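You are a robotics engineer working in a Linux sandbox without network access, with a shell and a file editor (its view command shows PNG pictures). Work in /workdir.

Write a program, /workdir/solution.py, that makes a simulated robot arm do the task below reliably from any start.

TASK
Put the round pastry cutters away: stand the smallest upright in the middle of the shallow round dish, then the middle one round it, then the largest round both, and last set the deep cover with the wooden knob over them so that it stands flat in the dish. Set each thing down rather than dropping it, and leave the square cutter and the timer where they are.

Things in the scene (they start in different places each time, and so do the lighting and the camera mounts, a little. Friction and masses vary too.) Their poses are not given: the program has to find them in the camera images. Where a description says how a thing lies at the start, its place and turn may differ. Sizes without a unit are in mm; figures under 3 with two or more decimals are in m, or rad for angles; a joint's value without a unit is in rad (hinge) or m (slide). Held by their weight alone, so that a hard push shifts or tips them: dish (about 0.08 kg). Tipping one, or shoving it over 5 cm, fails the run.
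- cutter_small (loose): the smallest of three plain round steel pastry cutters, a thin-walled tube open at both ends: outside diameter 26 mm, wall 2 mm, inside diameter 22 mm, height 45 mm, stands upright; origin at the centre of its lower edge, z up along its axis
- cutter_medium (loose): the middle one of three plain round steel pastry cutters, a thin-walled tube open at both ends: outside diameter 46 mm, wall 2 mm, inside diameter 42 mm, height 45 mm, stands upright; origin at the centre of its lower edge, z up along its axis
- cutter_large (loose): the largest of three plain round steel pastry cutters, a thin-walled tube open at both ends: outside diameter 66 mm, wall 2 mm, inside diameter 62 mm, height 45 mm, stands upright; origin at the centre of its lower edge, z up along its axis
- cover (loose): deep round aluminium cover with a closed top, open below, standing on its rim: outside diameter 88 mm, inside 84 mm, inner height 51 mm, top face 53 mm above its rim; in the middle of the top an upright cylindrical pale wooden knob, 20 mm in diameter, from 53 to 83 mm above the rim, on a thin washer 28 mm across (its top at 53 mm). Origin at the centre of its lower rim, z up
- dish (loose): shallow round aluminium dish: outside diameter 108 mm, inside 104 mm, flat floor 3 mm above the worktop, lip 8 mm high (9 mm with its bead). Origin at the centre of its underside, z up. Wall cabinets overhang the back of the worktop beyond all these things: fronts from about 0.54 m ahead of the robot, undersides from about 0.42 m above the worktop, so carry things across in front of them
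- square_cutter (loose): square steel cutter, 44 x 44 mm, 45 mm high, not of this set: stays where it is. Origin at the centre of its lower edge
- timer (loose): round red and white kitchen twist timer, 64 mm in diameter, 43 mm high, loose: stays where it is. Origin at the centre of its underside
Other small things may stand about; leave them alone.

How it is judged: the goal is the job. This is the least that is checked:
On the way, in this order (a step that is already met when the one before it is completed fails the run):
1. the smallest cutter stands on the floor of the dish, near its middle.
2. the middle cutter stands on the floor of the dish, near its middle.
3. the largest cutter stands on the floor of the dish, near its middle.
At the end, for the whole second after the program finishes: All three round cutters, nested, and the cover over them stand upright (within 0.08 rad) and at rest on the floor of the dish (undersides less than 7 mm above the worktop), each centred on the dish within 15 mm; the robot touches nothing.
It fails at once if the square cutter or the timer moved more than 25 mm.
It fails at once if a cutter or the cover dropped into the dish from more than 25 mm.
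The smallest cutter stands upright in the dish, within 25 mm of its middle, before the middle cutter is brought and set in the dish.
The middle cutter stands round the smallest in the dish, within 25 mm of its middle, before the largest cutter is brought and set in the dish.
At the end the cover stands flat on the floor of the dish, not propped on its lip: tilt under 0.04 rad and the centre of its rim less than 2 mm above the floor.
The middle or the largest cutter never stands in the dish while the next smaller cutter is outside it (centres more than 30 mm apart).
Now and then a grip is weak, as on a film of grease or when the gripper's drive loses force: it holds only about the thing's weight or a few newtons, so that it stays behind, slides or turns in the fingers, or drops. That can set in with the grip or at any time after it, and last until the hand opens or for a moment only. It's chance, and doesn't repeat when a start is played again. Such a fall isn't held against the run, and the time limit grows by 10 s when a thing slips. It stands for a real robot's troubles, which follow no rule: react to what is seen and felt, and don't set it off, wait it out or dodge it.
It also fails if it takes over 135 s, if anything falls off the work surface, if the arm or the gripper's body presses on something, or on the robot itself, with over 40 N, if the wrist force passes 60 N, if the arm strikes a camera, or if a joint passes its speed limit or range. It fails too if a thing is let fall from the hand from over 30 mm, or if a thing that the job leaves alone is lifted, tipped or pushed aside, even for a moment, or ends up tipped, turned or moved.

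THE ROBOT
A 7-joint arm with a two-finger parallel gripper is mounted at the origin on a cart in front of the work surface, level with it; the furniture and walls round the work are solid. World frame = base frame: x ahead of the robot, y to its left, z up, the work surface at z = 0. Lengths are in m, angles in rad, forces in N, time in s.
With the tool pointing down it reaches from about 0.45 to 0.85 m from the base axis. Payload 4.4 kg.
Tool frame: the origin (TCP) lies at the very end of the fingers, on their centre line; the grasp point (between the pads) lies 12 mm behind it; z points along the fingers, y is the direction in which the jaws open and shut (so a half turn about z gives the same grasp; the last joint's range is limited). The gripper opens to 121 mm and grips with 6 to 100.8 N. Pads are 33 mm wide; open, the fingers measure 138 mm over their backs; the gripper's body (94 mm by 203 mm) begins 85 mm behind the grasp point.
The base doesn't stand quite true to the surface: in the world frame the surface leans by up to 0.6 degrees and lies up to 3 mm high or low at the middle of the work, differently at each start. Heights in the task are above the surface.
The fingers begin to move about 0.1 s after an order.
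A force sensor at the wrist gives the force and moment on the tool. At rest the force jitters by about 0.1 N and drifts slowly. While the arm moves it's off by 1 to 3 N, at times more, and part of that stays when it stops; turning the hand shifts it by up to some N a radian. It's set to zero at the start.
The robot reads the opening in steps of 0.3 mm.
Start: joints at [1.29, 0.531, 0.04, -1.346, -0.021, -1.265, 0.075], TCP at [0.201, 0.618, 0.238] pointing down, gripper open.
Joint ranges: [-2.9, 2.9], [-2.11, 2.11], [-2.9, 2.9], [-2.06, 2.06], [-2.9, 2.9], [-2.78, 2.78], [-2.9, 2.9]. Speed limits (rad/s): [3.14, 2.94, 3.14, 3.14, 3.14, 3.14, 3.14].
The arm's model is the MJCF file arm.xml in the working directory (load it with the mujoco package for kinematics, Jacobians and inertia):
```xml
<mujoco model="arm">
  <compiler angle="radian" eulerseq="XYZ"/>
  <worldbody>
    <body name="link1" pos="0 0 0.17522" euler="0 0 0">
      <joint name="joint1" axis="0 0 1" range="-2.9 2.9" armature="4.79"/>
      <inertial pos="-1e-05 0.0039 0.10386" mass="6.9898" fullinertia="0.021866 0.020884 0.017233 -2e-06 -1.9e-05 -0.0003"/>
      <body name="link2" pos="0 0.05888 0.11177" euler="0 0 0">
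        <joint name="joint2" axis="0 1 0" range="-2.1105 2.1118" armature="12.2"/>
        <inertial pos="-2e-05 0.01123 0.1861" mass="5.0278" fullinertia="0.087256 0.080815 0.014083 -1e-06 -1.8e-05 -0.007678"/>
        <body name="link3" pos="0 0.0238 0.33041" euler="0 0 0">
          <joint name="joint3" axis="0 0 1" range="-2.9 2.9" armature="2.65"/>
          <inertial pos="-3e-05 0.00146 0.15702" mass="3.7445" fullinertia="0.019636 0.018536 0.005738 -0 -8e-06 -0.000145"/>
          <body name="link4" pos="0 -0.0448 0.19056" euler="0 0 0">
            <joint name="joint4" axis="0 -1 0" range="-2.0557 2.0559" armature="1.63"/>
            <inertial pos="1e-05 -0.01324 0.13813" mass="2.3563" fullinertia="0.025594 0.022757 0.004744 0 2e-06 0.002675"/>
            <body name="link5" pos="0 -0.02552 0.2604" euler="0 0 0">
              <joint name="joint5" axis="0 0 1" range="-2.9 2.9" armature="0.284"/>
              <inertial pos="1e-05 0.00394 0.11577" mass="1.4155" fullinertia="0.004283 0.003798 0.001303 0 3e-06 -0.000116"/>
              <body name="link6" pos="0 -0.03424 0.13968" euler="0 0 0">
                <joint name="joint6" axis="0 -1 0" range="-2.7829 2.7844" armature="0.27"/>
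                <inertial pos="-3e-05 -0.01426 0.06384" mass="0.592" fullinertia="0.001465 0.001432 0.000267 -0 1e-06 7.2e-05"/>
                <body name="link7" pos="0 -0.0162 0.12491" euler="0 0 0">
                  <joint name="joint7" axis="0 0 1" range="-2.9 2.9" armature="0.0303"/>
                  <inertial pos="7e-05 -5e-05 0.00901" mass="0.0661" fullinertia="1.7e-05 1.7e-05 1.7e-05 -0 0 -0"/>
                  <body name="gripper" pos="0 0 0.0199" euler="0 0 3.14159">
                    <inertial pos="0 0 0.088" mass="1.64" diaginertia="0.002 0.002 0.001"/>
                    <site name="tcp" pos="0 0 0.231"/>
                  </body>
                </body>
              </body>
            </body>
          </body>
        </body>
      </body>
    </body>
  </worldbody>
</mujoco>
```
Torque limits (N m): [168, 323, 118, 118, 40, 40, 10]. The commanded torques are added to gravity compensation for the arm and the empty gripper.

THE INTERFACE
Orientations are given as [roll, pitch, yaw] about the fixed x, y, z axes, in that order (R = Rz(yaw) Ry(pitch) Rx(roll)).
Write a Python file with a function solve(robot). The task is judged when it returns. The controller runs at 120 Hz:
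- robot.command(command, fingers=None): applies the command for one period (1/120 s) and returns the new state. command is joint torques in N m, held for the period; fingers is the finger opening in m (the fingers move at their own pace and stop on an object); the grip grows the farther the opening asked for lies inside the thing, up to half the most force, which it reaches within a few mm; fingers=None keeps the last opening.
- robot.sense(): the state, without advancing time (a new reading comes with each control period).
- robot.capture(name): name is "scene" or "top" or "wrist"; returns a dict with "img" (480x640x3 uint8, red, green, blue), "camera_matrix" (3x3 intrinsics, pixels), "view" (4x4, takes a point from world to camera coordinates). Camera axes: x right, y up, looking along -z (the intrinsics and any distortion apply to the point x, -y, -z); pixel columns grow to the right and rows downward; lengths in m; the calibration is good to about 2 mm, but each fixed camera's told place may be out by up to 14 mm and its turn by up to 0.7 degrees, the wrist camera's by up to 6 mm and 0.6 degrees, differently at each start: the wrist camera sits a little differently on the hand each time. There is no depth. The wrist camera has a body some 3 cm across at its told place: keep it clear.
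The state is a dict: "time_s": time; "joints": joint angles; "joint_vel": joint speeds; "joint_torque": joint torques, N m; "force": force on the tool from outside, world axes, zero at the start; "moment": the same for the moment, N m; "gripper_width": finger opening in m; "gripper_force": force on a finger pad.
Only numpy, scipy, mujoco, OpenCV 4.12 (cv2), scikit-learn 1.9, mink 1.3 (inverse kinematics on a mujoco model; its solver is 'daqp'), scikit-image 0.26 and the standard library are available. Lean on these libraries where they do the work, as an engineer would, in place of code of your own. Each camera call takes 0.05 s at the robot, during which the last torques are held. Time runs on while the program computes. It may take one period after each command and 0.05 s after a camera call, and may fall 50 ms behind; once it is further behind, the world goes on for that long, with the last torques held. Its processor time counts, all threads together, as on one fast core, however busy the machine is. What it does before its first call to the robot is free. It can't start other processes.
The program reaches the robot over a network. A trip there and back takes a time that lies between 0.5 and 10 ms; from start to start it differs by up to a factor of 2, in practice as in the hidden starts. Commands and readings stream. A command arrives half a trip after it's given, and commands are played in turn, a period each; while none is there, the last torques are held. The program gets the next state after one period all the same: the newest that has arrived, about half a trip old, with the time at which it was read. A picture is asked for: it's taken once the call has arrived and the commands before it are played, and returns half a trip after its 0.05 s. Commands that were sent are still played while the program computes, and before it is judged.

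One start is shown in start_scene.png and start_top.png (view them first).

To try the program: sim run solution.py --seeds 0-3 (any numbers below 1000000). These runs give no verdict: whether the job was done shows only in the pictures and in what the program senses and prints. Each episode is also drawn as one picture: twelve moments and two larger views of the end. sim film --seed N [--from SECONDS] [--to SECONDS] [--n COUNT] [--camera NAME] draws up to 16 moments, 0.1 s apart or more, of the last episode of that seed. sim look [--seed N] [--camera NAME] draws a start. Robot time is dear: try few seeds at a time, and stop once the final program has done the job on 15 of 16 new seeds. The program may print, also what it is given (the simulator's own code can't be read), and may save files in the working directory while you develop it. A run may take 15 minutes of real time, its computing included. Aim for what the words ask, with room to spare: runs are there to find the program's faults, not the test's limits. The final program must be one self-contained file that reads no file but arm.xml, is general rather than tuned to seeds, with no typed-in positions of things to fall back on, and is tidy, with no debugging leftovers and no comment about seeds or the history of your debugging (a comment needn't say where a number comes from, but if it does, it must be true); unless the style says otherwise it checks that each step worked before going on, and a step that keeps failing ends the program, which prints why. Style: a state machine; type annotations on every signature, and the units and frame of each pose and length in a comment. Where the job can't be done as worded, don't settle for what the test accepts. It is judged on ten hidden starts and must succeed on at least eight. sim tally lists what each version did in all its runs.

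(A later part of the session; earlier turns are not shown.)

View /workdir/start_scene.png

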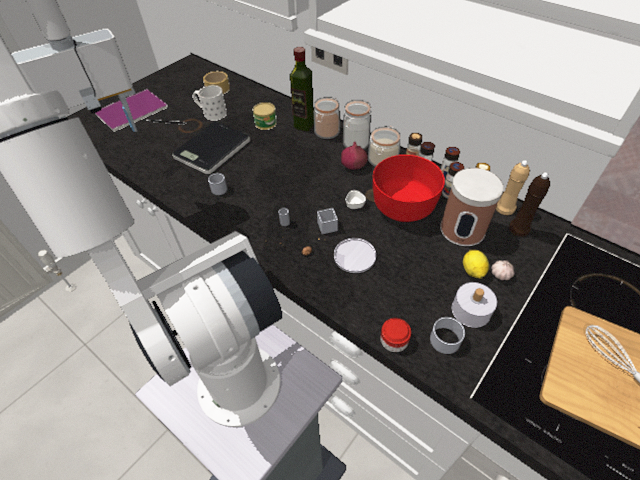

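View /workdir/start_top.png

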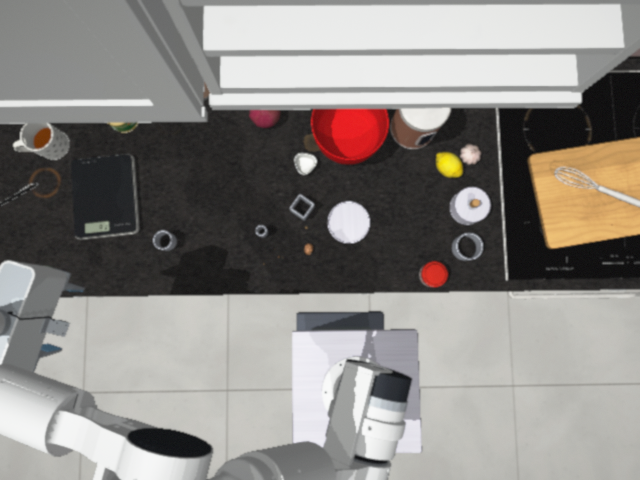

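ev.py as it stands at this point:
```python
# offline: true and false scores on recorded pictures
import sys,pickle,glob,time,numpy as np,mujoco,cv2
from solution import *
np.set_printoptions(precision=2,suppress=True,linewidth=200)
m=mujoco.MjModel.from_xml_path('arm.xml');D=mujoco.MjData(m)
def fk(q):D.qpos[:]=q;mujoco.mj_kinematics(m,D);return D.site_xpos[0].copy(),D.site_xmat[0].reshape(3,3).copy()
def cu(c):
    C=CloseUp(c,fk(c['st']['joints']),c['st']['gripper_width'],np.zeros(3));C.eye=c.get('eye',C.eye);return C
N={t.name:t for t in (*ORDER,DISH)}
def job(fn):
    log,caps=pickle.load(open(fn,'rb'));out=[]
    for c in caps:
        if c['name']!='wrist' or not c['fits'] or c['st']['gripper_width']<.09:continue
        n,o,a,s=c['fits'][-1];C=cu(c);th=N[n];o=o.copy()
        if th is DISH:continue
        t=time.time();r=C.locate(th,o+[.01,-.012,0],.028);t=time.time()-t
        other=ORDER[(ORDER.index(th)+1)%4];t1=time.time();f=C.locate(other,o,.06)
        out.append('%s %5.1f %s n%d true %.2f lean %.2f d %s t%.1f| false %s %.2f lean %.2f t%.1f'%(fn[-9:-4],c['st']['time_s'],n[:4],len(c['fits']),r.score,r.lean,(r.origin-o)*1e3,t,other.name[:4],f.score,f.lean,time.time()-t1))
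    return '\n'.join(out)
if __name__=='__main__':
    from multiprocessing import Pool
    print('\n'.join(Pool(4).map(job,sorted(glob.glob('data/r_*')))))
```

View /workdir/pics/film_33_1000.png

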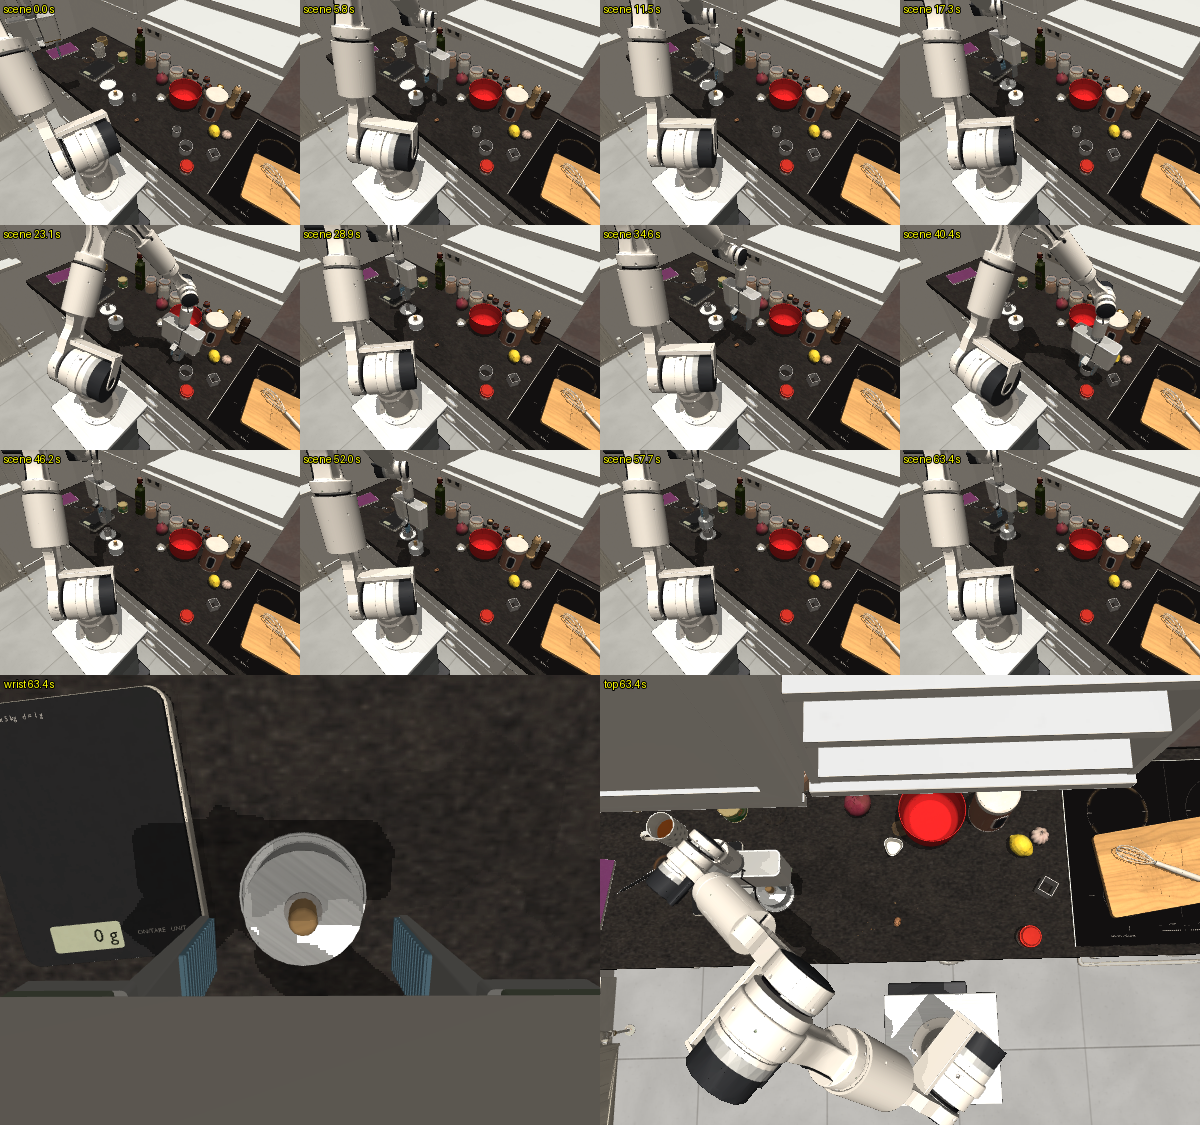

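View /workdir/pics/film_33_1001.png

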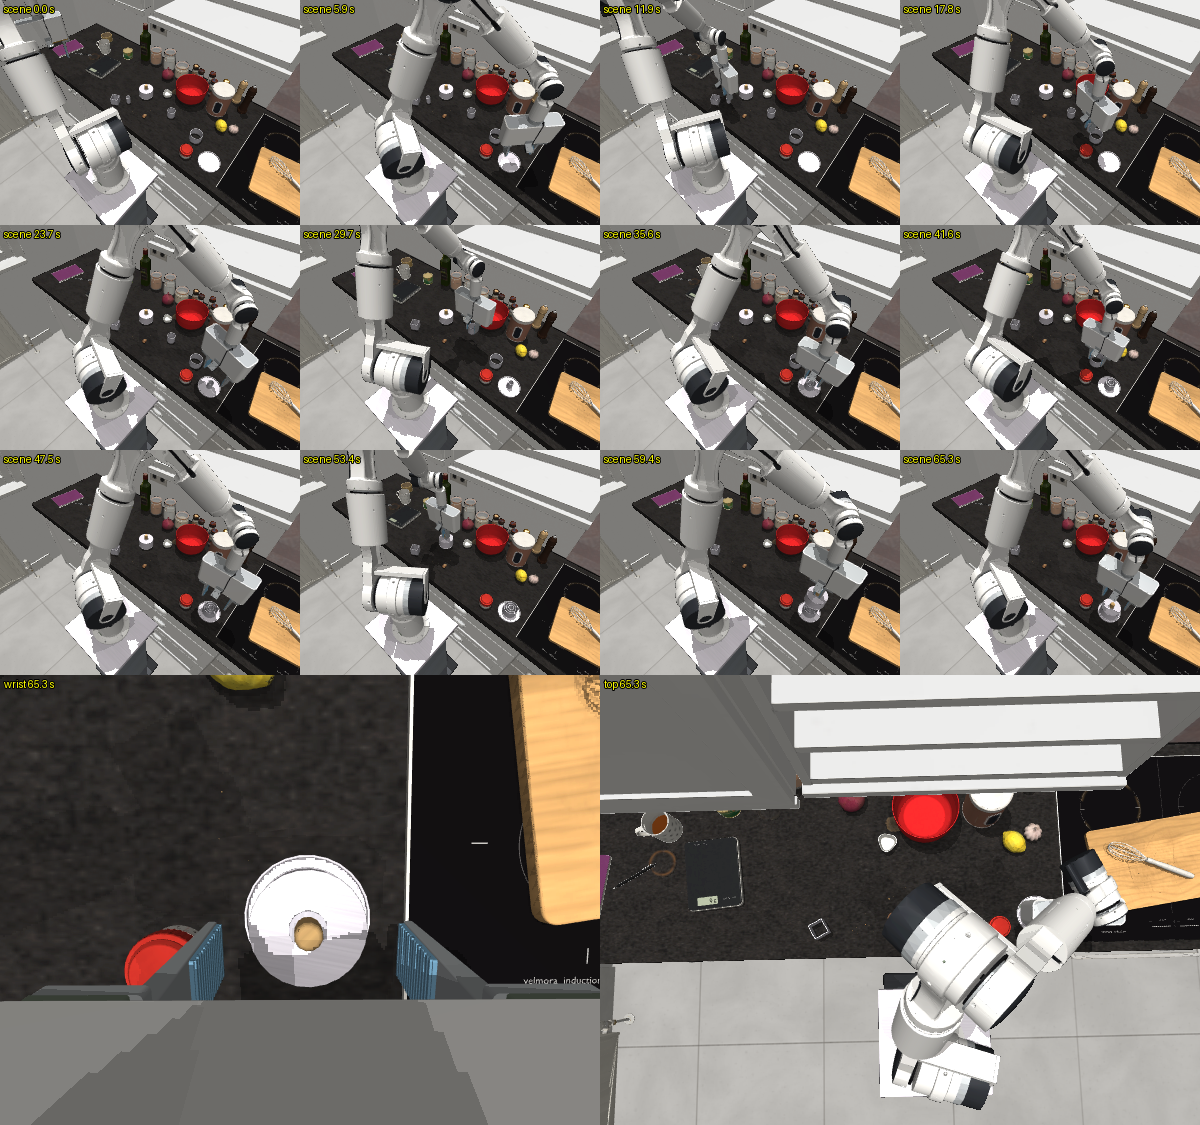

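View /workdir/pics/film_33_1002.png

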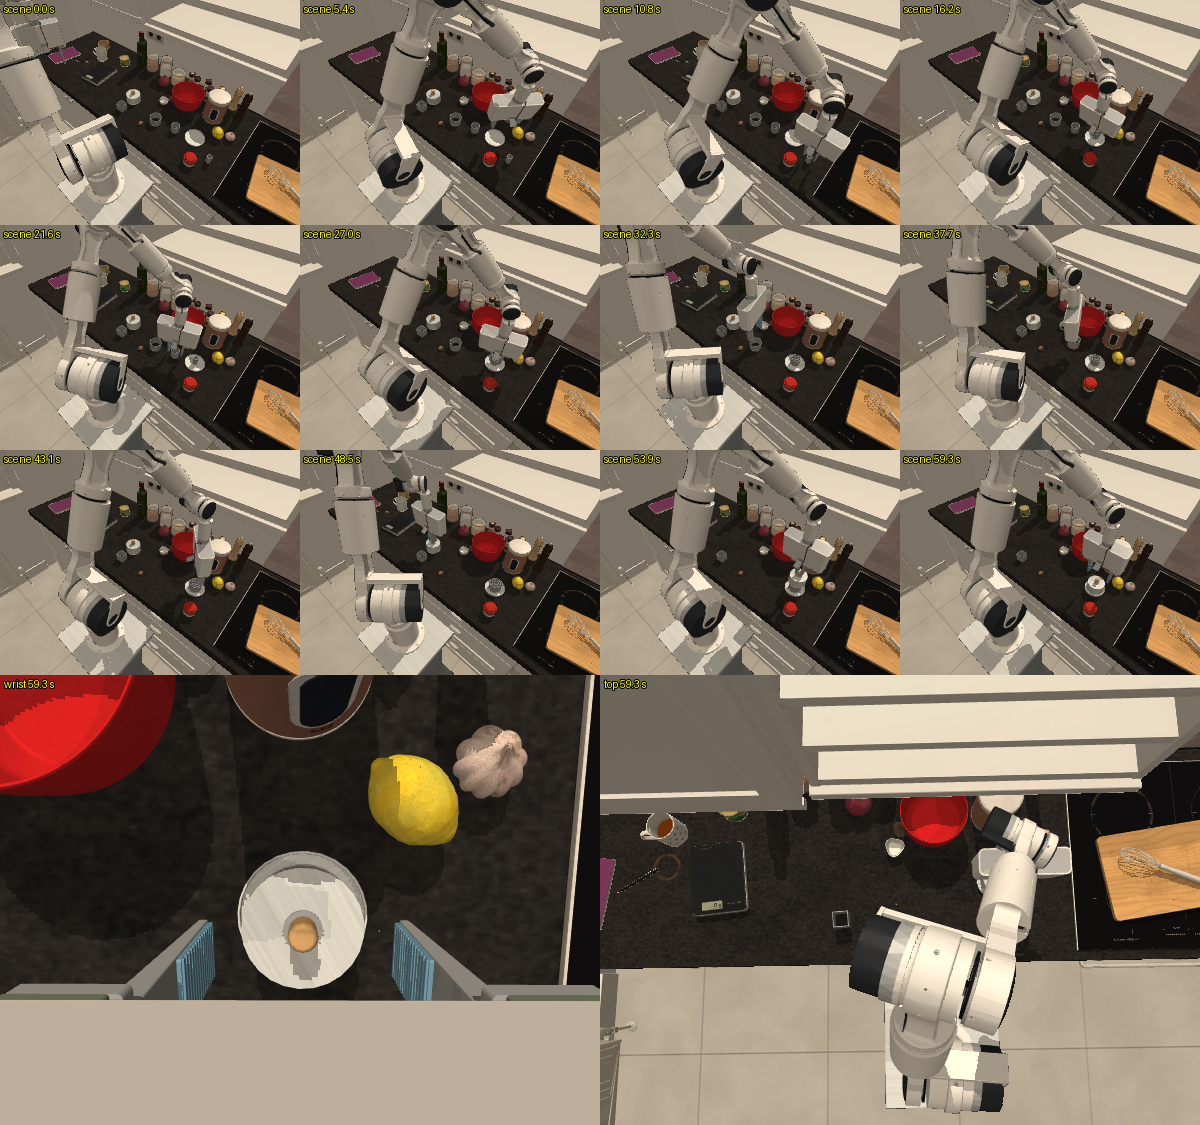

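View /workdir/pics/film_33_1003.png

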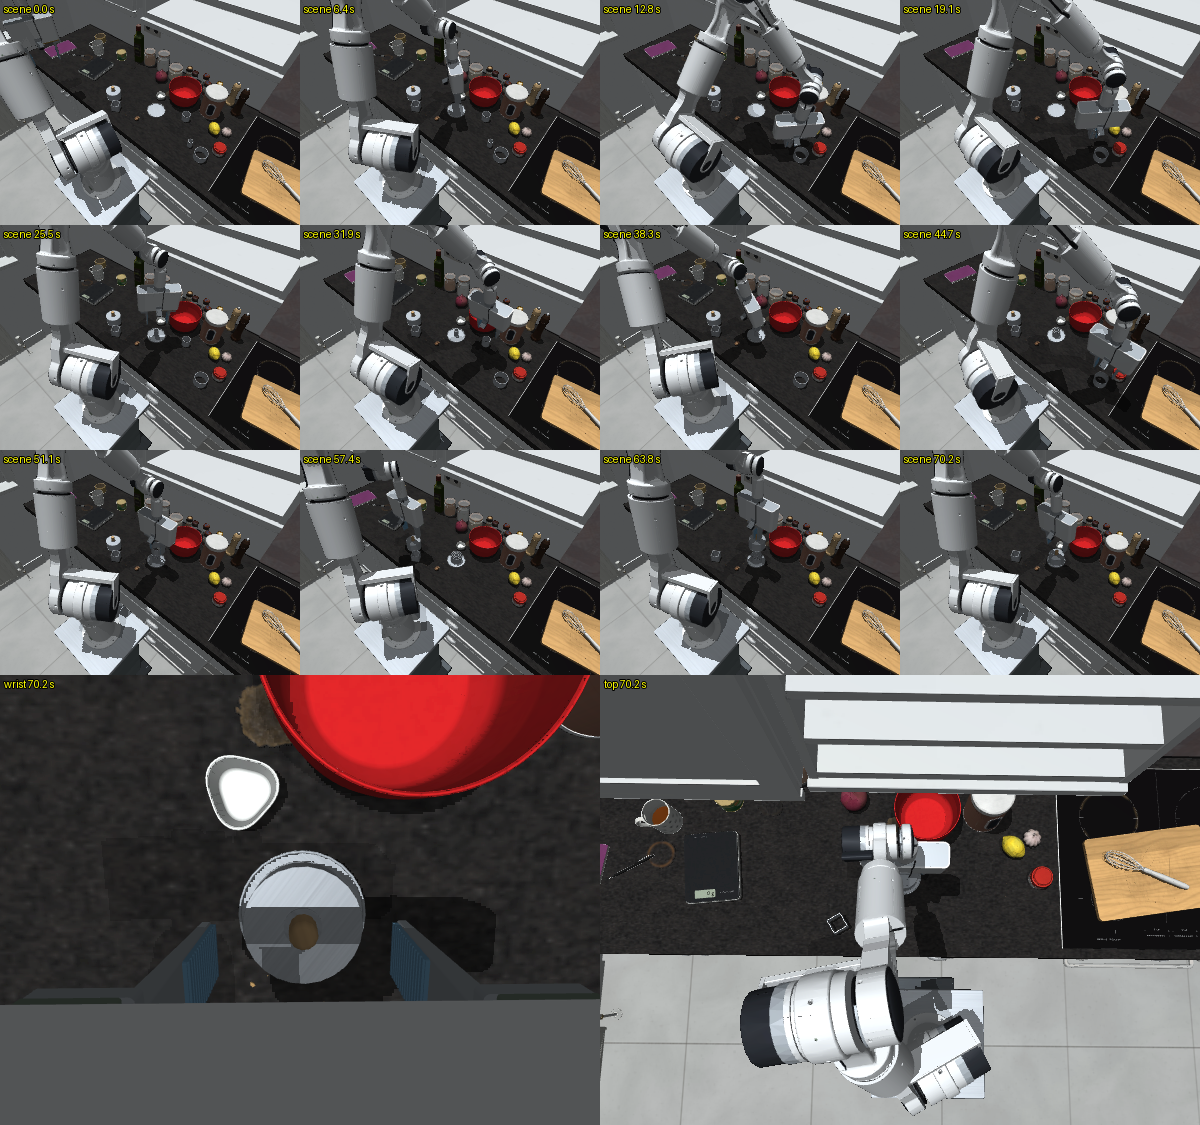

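```bash
cd /workdir && sim run solution.py --seeds 1004-1007
```

```text
seed 1004: ran (61.1 s, 1.24 s of it while the program computed)
  peaks (forces smoothed over 0.04 s; joint_speed as a share of its limit): {'wrist_N': 6.49, 'joint_speed': 0.51}
  printed:
      23.0 s  the smallest cutter stands 0.4 mm from the middle of the dish
      37.5 s  the middle cutter stands 0.4 mm from the middle of the dish
      48.2 s  the largest cutter stands 0.4 mm from the middle of the dish
      59.5 s  the cover stands 1.3 mm from the middle of the dish
      59.5 s  done
seed 1005: ran (57.28 s, 1.02 s of it while the program computed)
  peaks (forces smoothed over 0.04 s; joint_speed as a share of its limit): {'wrist_N': 7.84, 'joint_speed': 0.51}
  printed:
      18.5 s  the smallest cutter stands 1.6 mm from the middle of the dish
      29.3 s  the middle cutter stands 1.7 mm from the middle of the dish
      44.0 s  the largest cutter stands 1.8 mm from the middle of the dish
      55.7 s  the cover stands 1.2 mm from the middle of the dish
      55.7 s  done
seed 1006: ran (80.97 s, 1.65 s of it while the program computed)
  peaks (forces smoothed over 0.04 s; joint_speed as a share of its limit): {'wrist_N': 10.94, 'joint_speed': 0.52}
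  printed:
      18.1 s  the smallest cutter stands 1.9 mm from the middle of the dish
      22.9 s  the fingers didn't close firmly on the middle cutter
      37.0 s  the middle cutter stands 1.2 mm from the middle of the dish
      54.5 s  the largest cutter stands 1.3 mm from the middle of the dish
      69.8 s  the cover stands 7.2 mm from the middle of the dish
      79.4 s  the cover stands 1.0 mm from the middle of the dish
      79.4 s  done
seed 1007: ran (60.95 s, 1.15 s of it while the program computed)
  peaks (forces smoothed over 0.04 s; joint_speed as a share of its limit): {'wrist_N': 7.28, 'joint_speed': 0.52}
  printed:
      19.3 s  the smallest cutter stands 1.0 mm from the middle of the dish
      32.5 s  the middle cutter stands 1.4 mm from the middle of the dish
      46.3 s  the largest cutter stands 1.3 mm from the middle of the dish
      59.4 s  the cover stands 1.7 mm from the middle of the dish
      59.4 s  done
seed 1004 drawn, picture: /workdir/pics/film_37_1004.png
seed 1005 drawn, picture: /workdir/pics/film_37_1005.png
seed 1006 drawn, picture: /workdir/pics/film_37_1006.png
seed 1007 drawn, picture: /workdir/pics/film_37_1007.png
4 run
```

View /workdir/pics/film_37_1006.png

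```bash
cd /workdir && sim film --seed 1006 --from 61 --to 70 --n 16 --camera wrist; python - <<'E'
import pickle,numpy as np
np.set_printoptions(precision=4,suppress=True,linewidth=200)
log,caps=pickle.load(open('data/r_179922182535.pkl','rb'))
for c in caps:
    if c['st']['time_s']>60:
        for f in c['fits']:print(round(c['st']['time_s'],1),round(c['st']['gripper_width'],4),f)
E
sim tally | tail -2
```

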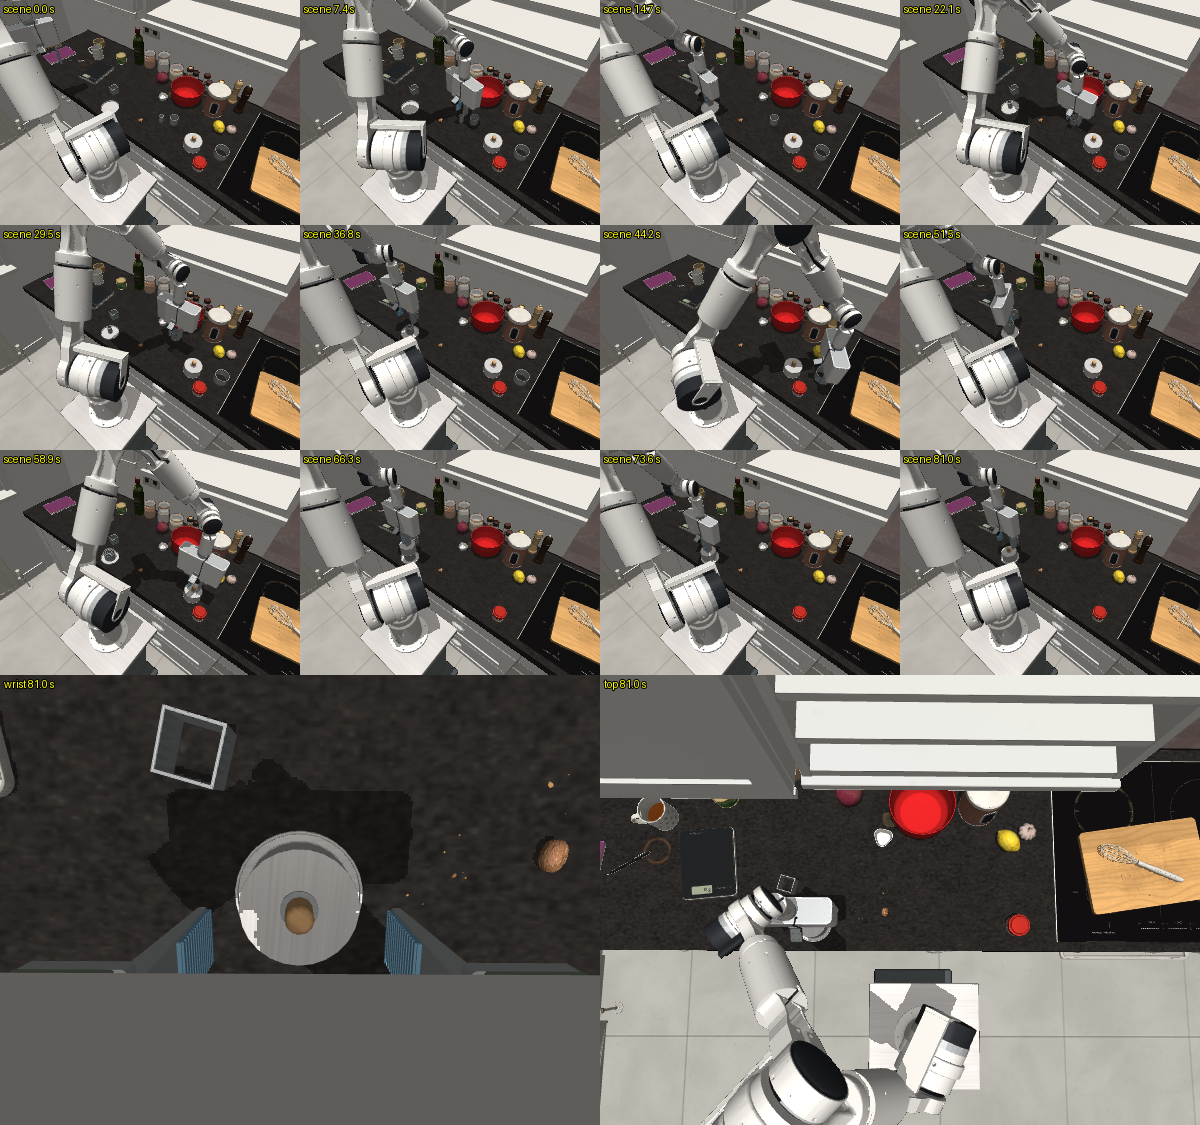

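```text
picture: /workdir/pics/part_2_1006.png
62.1 0.1 ('largest cutter', array([0.3952, 0.2907, 0.0007]), array([0., 0., 1.]), 0.9296357578538023)
63.1 0.1 ('largest cutter', array([0.3955, 0.2906, 0.001 ]), array([0., 0., 1.]), 0.9398101578015005)
66.7 0.0663 ('largest cutter', array([0.3967, 0.2903, 0.0134]), array([-0.0084, -0.0021,  1.    ]), 0.9302971532714681)
68.9 0.0663 ('largest cutter', array([0.4261, 0.4462, 0.0816]), array([0.0019, 0.0007, 1.    ]), 0.9042639283306813)
68.9 0.0663 ('dish', array([0.4261, 0.448 , 0.0019]), array([0., 0., 1.]), 0.9155032075154451)
72.9 0.1 ('dish', array([0.426 , 0.4481, 0.0019]), array([0., 0., 1.]), 0.9471069772800713)
72.9 0.1 ('largest cutter', array([0.4258, 0.4469, 0.002 ]), array([0., 0., 1.]), 0.622608618009944)
74.6 0.1 ('cover', array([0.4435, 0.1555, 0.0037]), array([0., 0., 1.]), 0.8724950318950424)
78.0 0.0188 ('cover', array([0.4445, 0.1548, 0.0144]), array([-0.0192, -0.0002,  0.9998]), 0.8153747138059599)
81.2 0.0188 ('cover', array([0.425 , 0.4553, 0.0823]), array([ 0.0189, -0.0002,  0.9998]), 0.7846232942925937)
85.3 0.1 ('cover', array([0.4257, 0.4556, 0.0039]), array([0., 0., 1.]), 0.8580359753822114)
85.3 0.1 ('cover', array([0.4256, 0.4554, 0.0041]), array([0.0016, 0.0033, 1.    ]), 0.8646361279944264)
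86.1 0.1 ('cover', array([0.4258, 0.4555, 0.0041]), array([0., 0., 1.]), 0.8788996325630667)
89.4 0.0188 ('cover', array([0.4259, 0.4547, 0.0162]), array([ 0.0003, -0.0006,  1.    ]), 0.7858480203254997)
90.7 0.0188 ('cover', array([0.4253, 0.4466, 0.0809]), array([-0.0025,  0.0007,  1.    ]), 0.8012698354226231)
94.9 0.1 ('cover', array([0.4259, 0.4472, 0.0042]), array([0., 0., 1.]), 0.853966447982785)
94.9 0.1 ('cover', array([0.4259, 0.4472, 0.0039]), array([-0.0002,  0.0009,  1.    ]), 0.8563703389922834)
version 12, devi.py: 2 runs, on seeds 9,106; peak wrist force 8 N, highest fall 91 mm, largest shift of a thing to be left alone 0 mm
version 13, solution.py as it stands: 8 runs, on seeds 1000-1007; peak wrist force 11 N, highest fall 0 mm, largest shift of a thing to be left alone 0 mm
```

View /workdir/pics/part_2_1006.png

```bash
cd /workdir && tail -30 devk.py | head -5; cat inj_tail.py; for f in devi devj devk; do echo == $f; grep -n "WHICH=\|plan_nesting" $f.py | tail -4; done; python - <<'E'
from ev import *
np.set_printoptions(precision=4,suppress=True,linewidth=200)
log,caps=pickle.load(open('data/r_179922182535.pkl','rb'))
for s in log[::40]:
    if 77<s['time_s']<86:print(round(s['time_s'],1),fk(s['joints'])[0],s['joints'],round(s['gripper_force'],1))
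E
```

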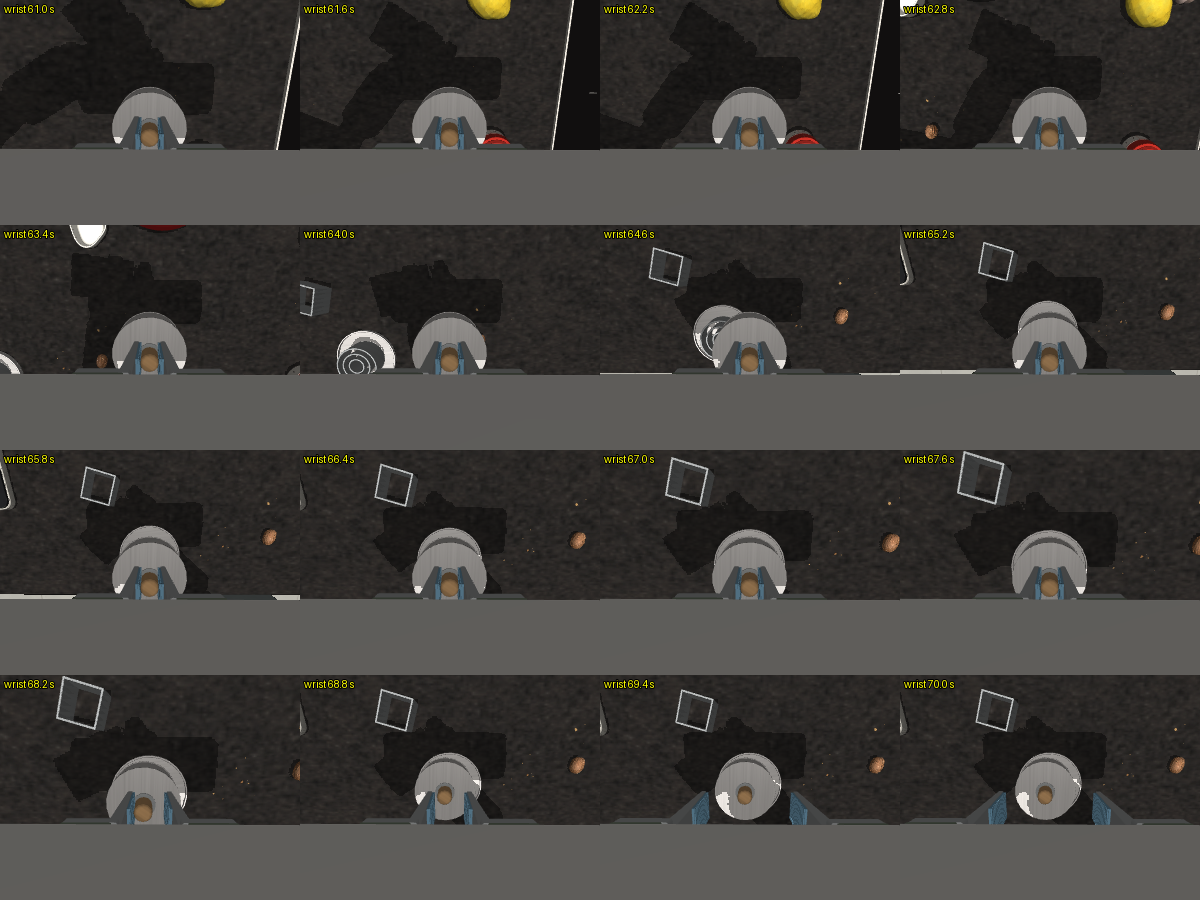

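```text
    CloseUp.fit=fit
    try:_solve(R)
    except Exception:_tb.print_exc(file=__import__('sys').stdout)
    finally:
        n='data/r_%d.pkl'%int(_t.time()*100);print(n);_p.dump((R.log,R.caps),open(n,'wb'))

# ---- development: injected drops
_rng=np.random.default_rng(int(_t.time()*1000)%100000)
_inj={'at':None,'done':set(),'job':None}
_carry=Job.carry
def _c(self):
    if self.thing not in _inj['done'] and self.thing.name[0] in WHICH:
        _inj['done'].add(self.thing);_inj['job']=self;_inj['at']=np.linalg.norm((self.arm.pose[:3]-self.floor)[:2])*_rng.uniform(.1,.9) if NEAR is None else _rng.uniform(*NEAR);_inj['until']=None
    return _carry(self)
Job.carry=_c
_cmd=_Rec.command
def _command(s,t,f=None):
    j=_inj['job']
    if _inj['at'] is not None and np.linalg.norm((j.arm.pose[:3]-j.floor)[:2])<_inj['at']:
        _inj['until']=s.st['time_s']+DUR;_inj['at']=None;print('   inject at %.1f'%s.st['time_s'],(j.arm.pose[:3]*1e3).round());_inj['w']=s.st['gripper_width']+.003
    if _inj.get('until') and s.st['time_s']<_inj['until']:f=_inj['w']
    return _cmd(s,t,f)
_Rec.command=_command
== devi
712:    def plan_nesting(self) -> Array | None:
875:        goal = self.plan_nesting()
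888:        goal = self.plan_nesting()
996:WHICH='m';NEAR=None;DUR=.25
== devj
711:    def plan_nesting(self) -> Array | None:
874:        goal = self.plan_nesting()
887:        goal = self.plan_nesting()
995:WHICH='mc';NEAR=(.05,.09);DUR=.25
== devk
887:        goal = self.plan_nesting()
995:WHICH='l';NEAR=(.06,.1);DUR=.25
1014:_pn=Job.plan_nesting
1019:Job.plan_nesting=_p2
77.0 [0.4433 0.1554 0.0637] [ 0.7147  0.5612 -0.4147 -1.9387  0.3358 -0.7095  0.0985] 50.4
77.4 [0.444  0.1558 0.0654] [ 0.7131  0.5563 -0.411  -1.9389  0.3298 -0.7098  0.1013] 50.4
77.7 [0.4436 0.1555 0.0754] [ 0.6979  0.5291 -0.3856 -1.9389  0.2896 -0.7261  0.1403] 50.4
78.1 [0.4436 0.1555 0.0757] [ 0.6975  0.5283 -0.3849 -1.9389  0.2887 -0.7265  0.1411] 50.4
78.5 [0.4436 0.1556 0.1173] [ 0.6253  0.4245 -0.2738 -1.9292  0.1551 -0.8071  0.2633] 50.4
78.8 [0.4433 0.1554 0.1432] [ 0.5729  0.3668 -0.1995 -1.9179  0.0932 -0.866   0.3273] 50.4
79.1 [0.4432 0.1649 0.1433] [ 0.5787  0.3674 -0.1838 -1.9141  0.0866 -0.8671  0.351 ] 50.4
79.5 [0.4404 0.2073 0.1432] [ 0.5995  0.3741 -0.1077 -1.8925  0.0529 -0.8807  0.4632] 50.4
79.8 [0.4362 0.2807 0.1432] [ 0.6467  0.4056 -0.0065 -1.8297  0.0089 -0.9123  0.6343] 50.4
80.1 [0.4317 0.3623 0.1432] [ 0.7604  0.4768  0.0007 -1.7081  0.0084 -0.9658  0.7556] 50.4
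80.5 [0.4279 0.4255 0.1432] [ 0.8381  0.542   0.0007 -1.5925  0.0131 -1.0181  0.8321] 50.4
80.8 [0.4264 0.4535 0.1432] [ 0.8694  0.5736  0.0001 -1.535   0.015  -1.0446  0.8626] 50.4
81.1 [0.4264 0.456  0.1432] [ 0.8718  0.5764  0.0001 -1.53    0.0155 -1.0464  0.864 ] 50.4
81.5 [0.4256 0.456  0.1303] [ 0.8775  0.5846  0.0001 -1.5539  0.0066 -1.0082  0.8715] 50.4
81.8 [0.426  0.4563 0.1197] [ 0.881   0.5927  0.0001 -1.5713 -0.0006 -0.9768  0.8796] 50.4
82.2 [0.426  0.4563 0.1036] [ 0.8809  0.6103  0.0001 -1.587  -0.0006 -0.9435  0.8796] 50.4
82.5 [0.426  0.4563 0.087 ] [ 0.8809  0.6294  0.0001 -1.6017 -0.0006 -0.9096  0.8797] 50.4
82.8 [0.4261 0.4562 0.0711] [ 0.8809  0.6485  0.0001 -1.6145 -0.0013 -0.8777  0.8819] 50.4
83.2 [0.4261 0.4561 0.0664] [ 0.8809  0.6544  0.0001 -1.6179 -0.0013 -0.8686  0.882 ] 50.4
83.5 [0.4262 0.4562 0.0651] [ 0.8811  0.656   0.0001 -1.6188 -0.0017 -0.866   0.882 ] 0.0
83.8 [0.4262 0.4562 0.0652] [ 0.8811  0.6559  0.0001 -1.6189 -0.0017 -0.866   0.882 ] 0.0
84.2 [0.4264 0.4564 0.1033] [ 0.8811  0.6104  0.0001 -1.5878 -0.0017 -0.9412  0.882 ] 0.0
84.5 [0.4262 0.4562 0.1149] [ 0.8811  0.5976  0.0001 -1.5764 -0.0017 -0.9664  0.882 ] 0.0
84.8 [0.4262 0.4562 0.1149] [ 0.8811  0.5976  0.0001 -1.5764 -0.0017 -0.9664  0.8819] 0.0
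85.2 [0.4263 0.4561 0.1149] [ 0.8811  0.5976 -0.0001 -1.5764 -0.0017 -0.9664  0.882 ] 0.0
85.6 [0.4263 0.4561 0.1149] [ 0.8811  0.5976 -0.0001 -1.5764 -0.0017 -0.9664  0.882 ] 0.0
86.0 [0.4264 0.456  0.1151] [ 0.8808  0.5974 -0.0001 -1.5764 -0.0016 -0.9664  0.8819] 0.0
```

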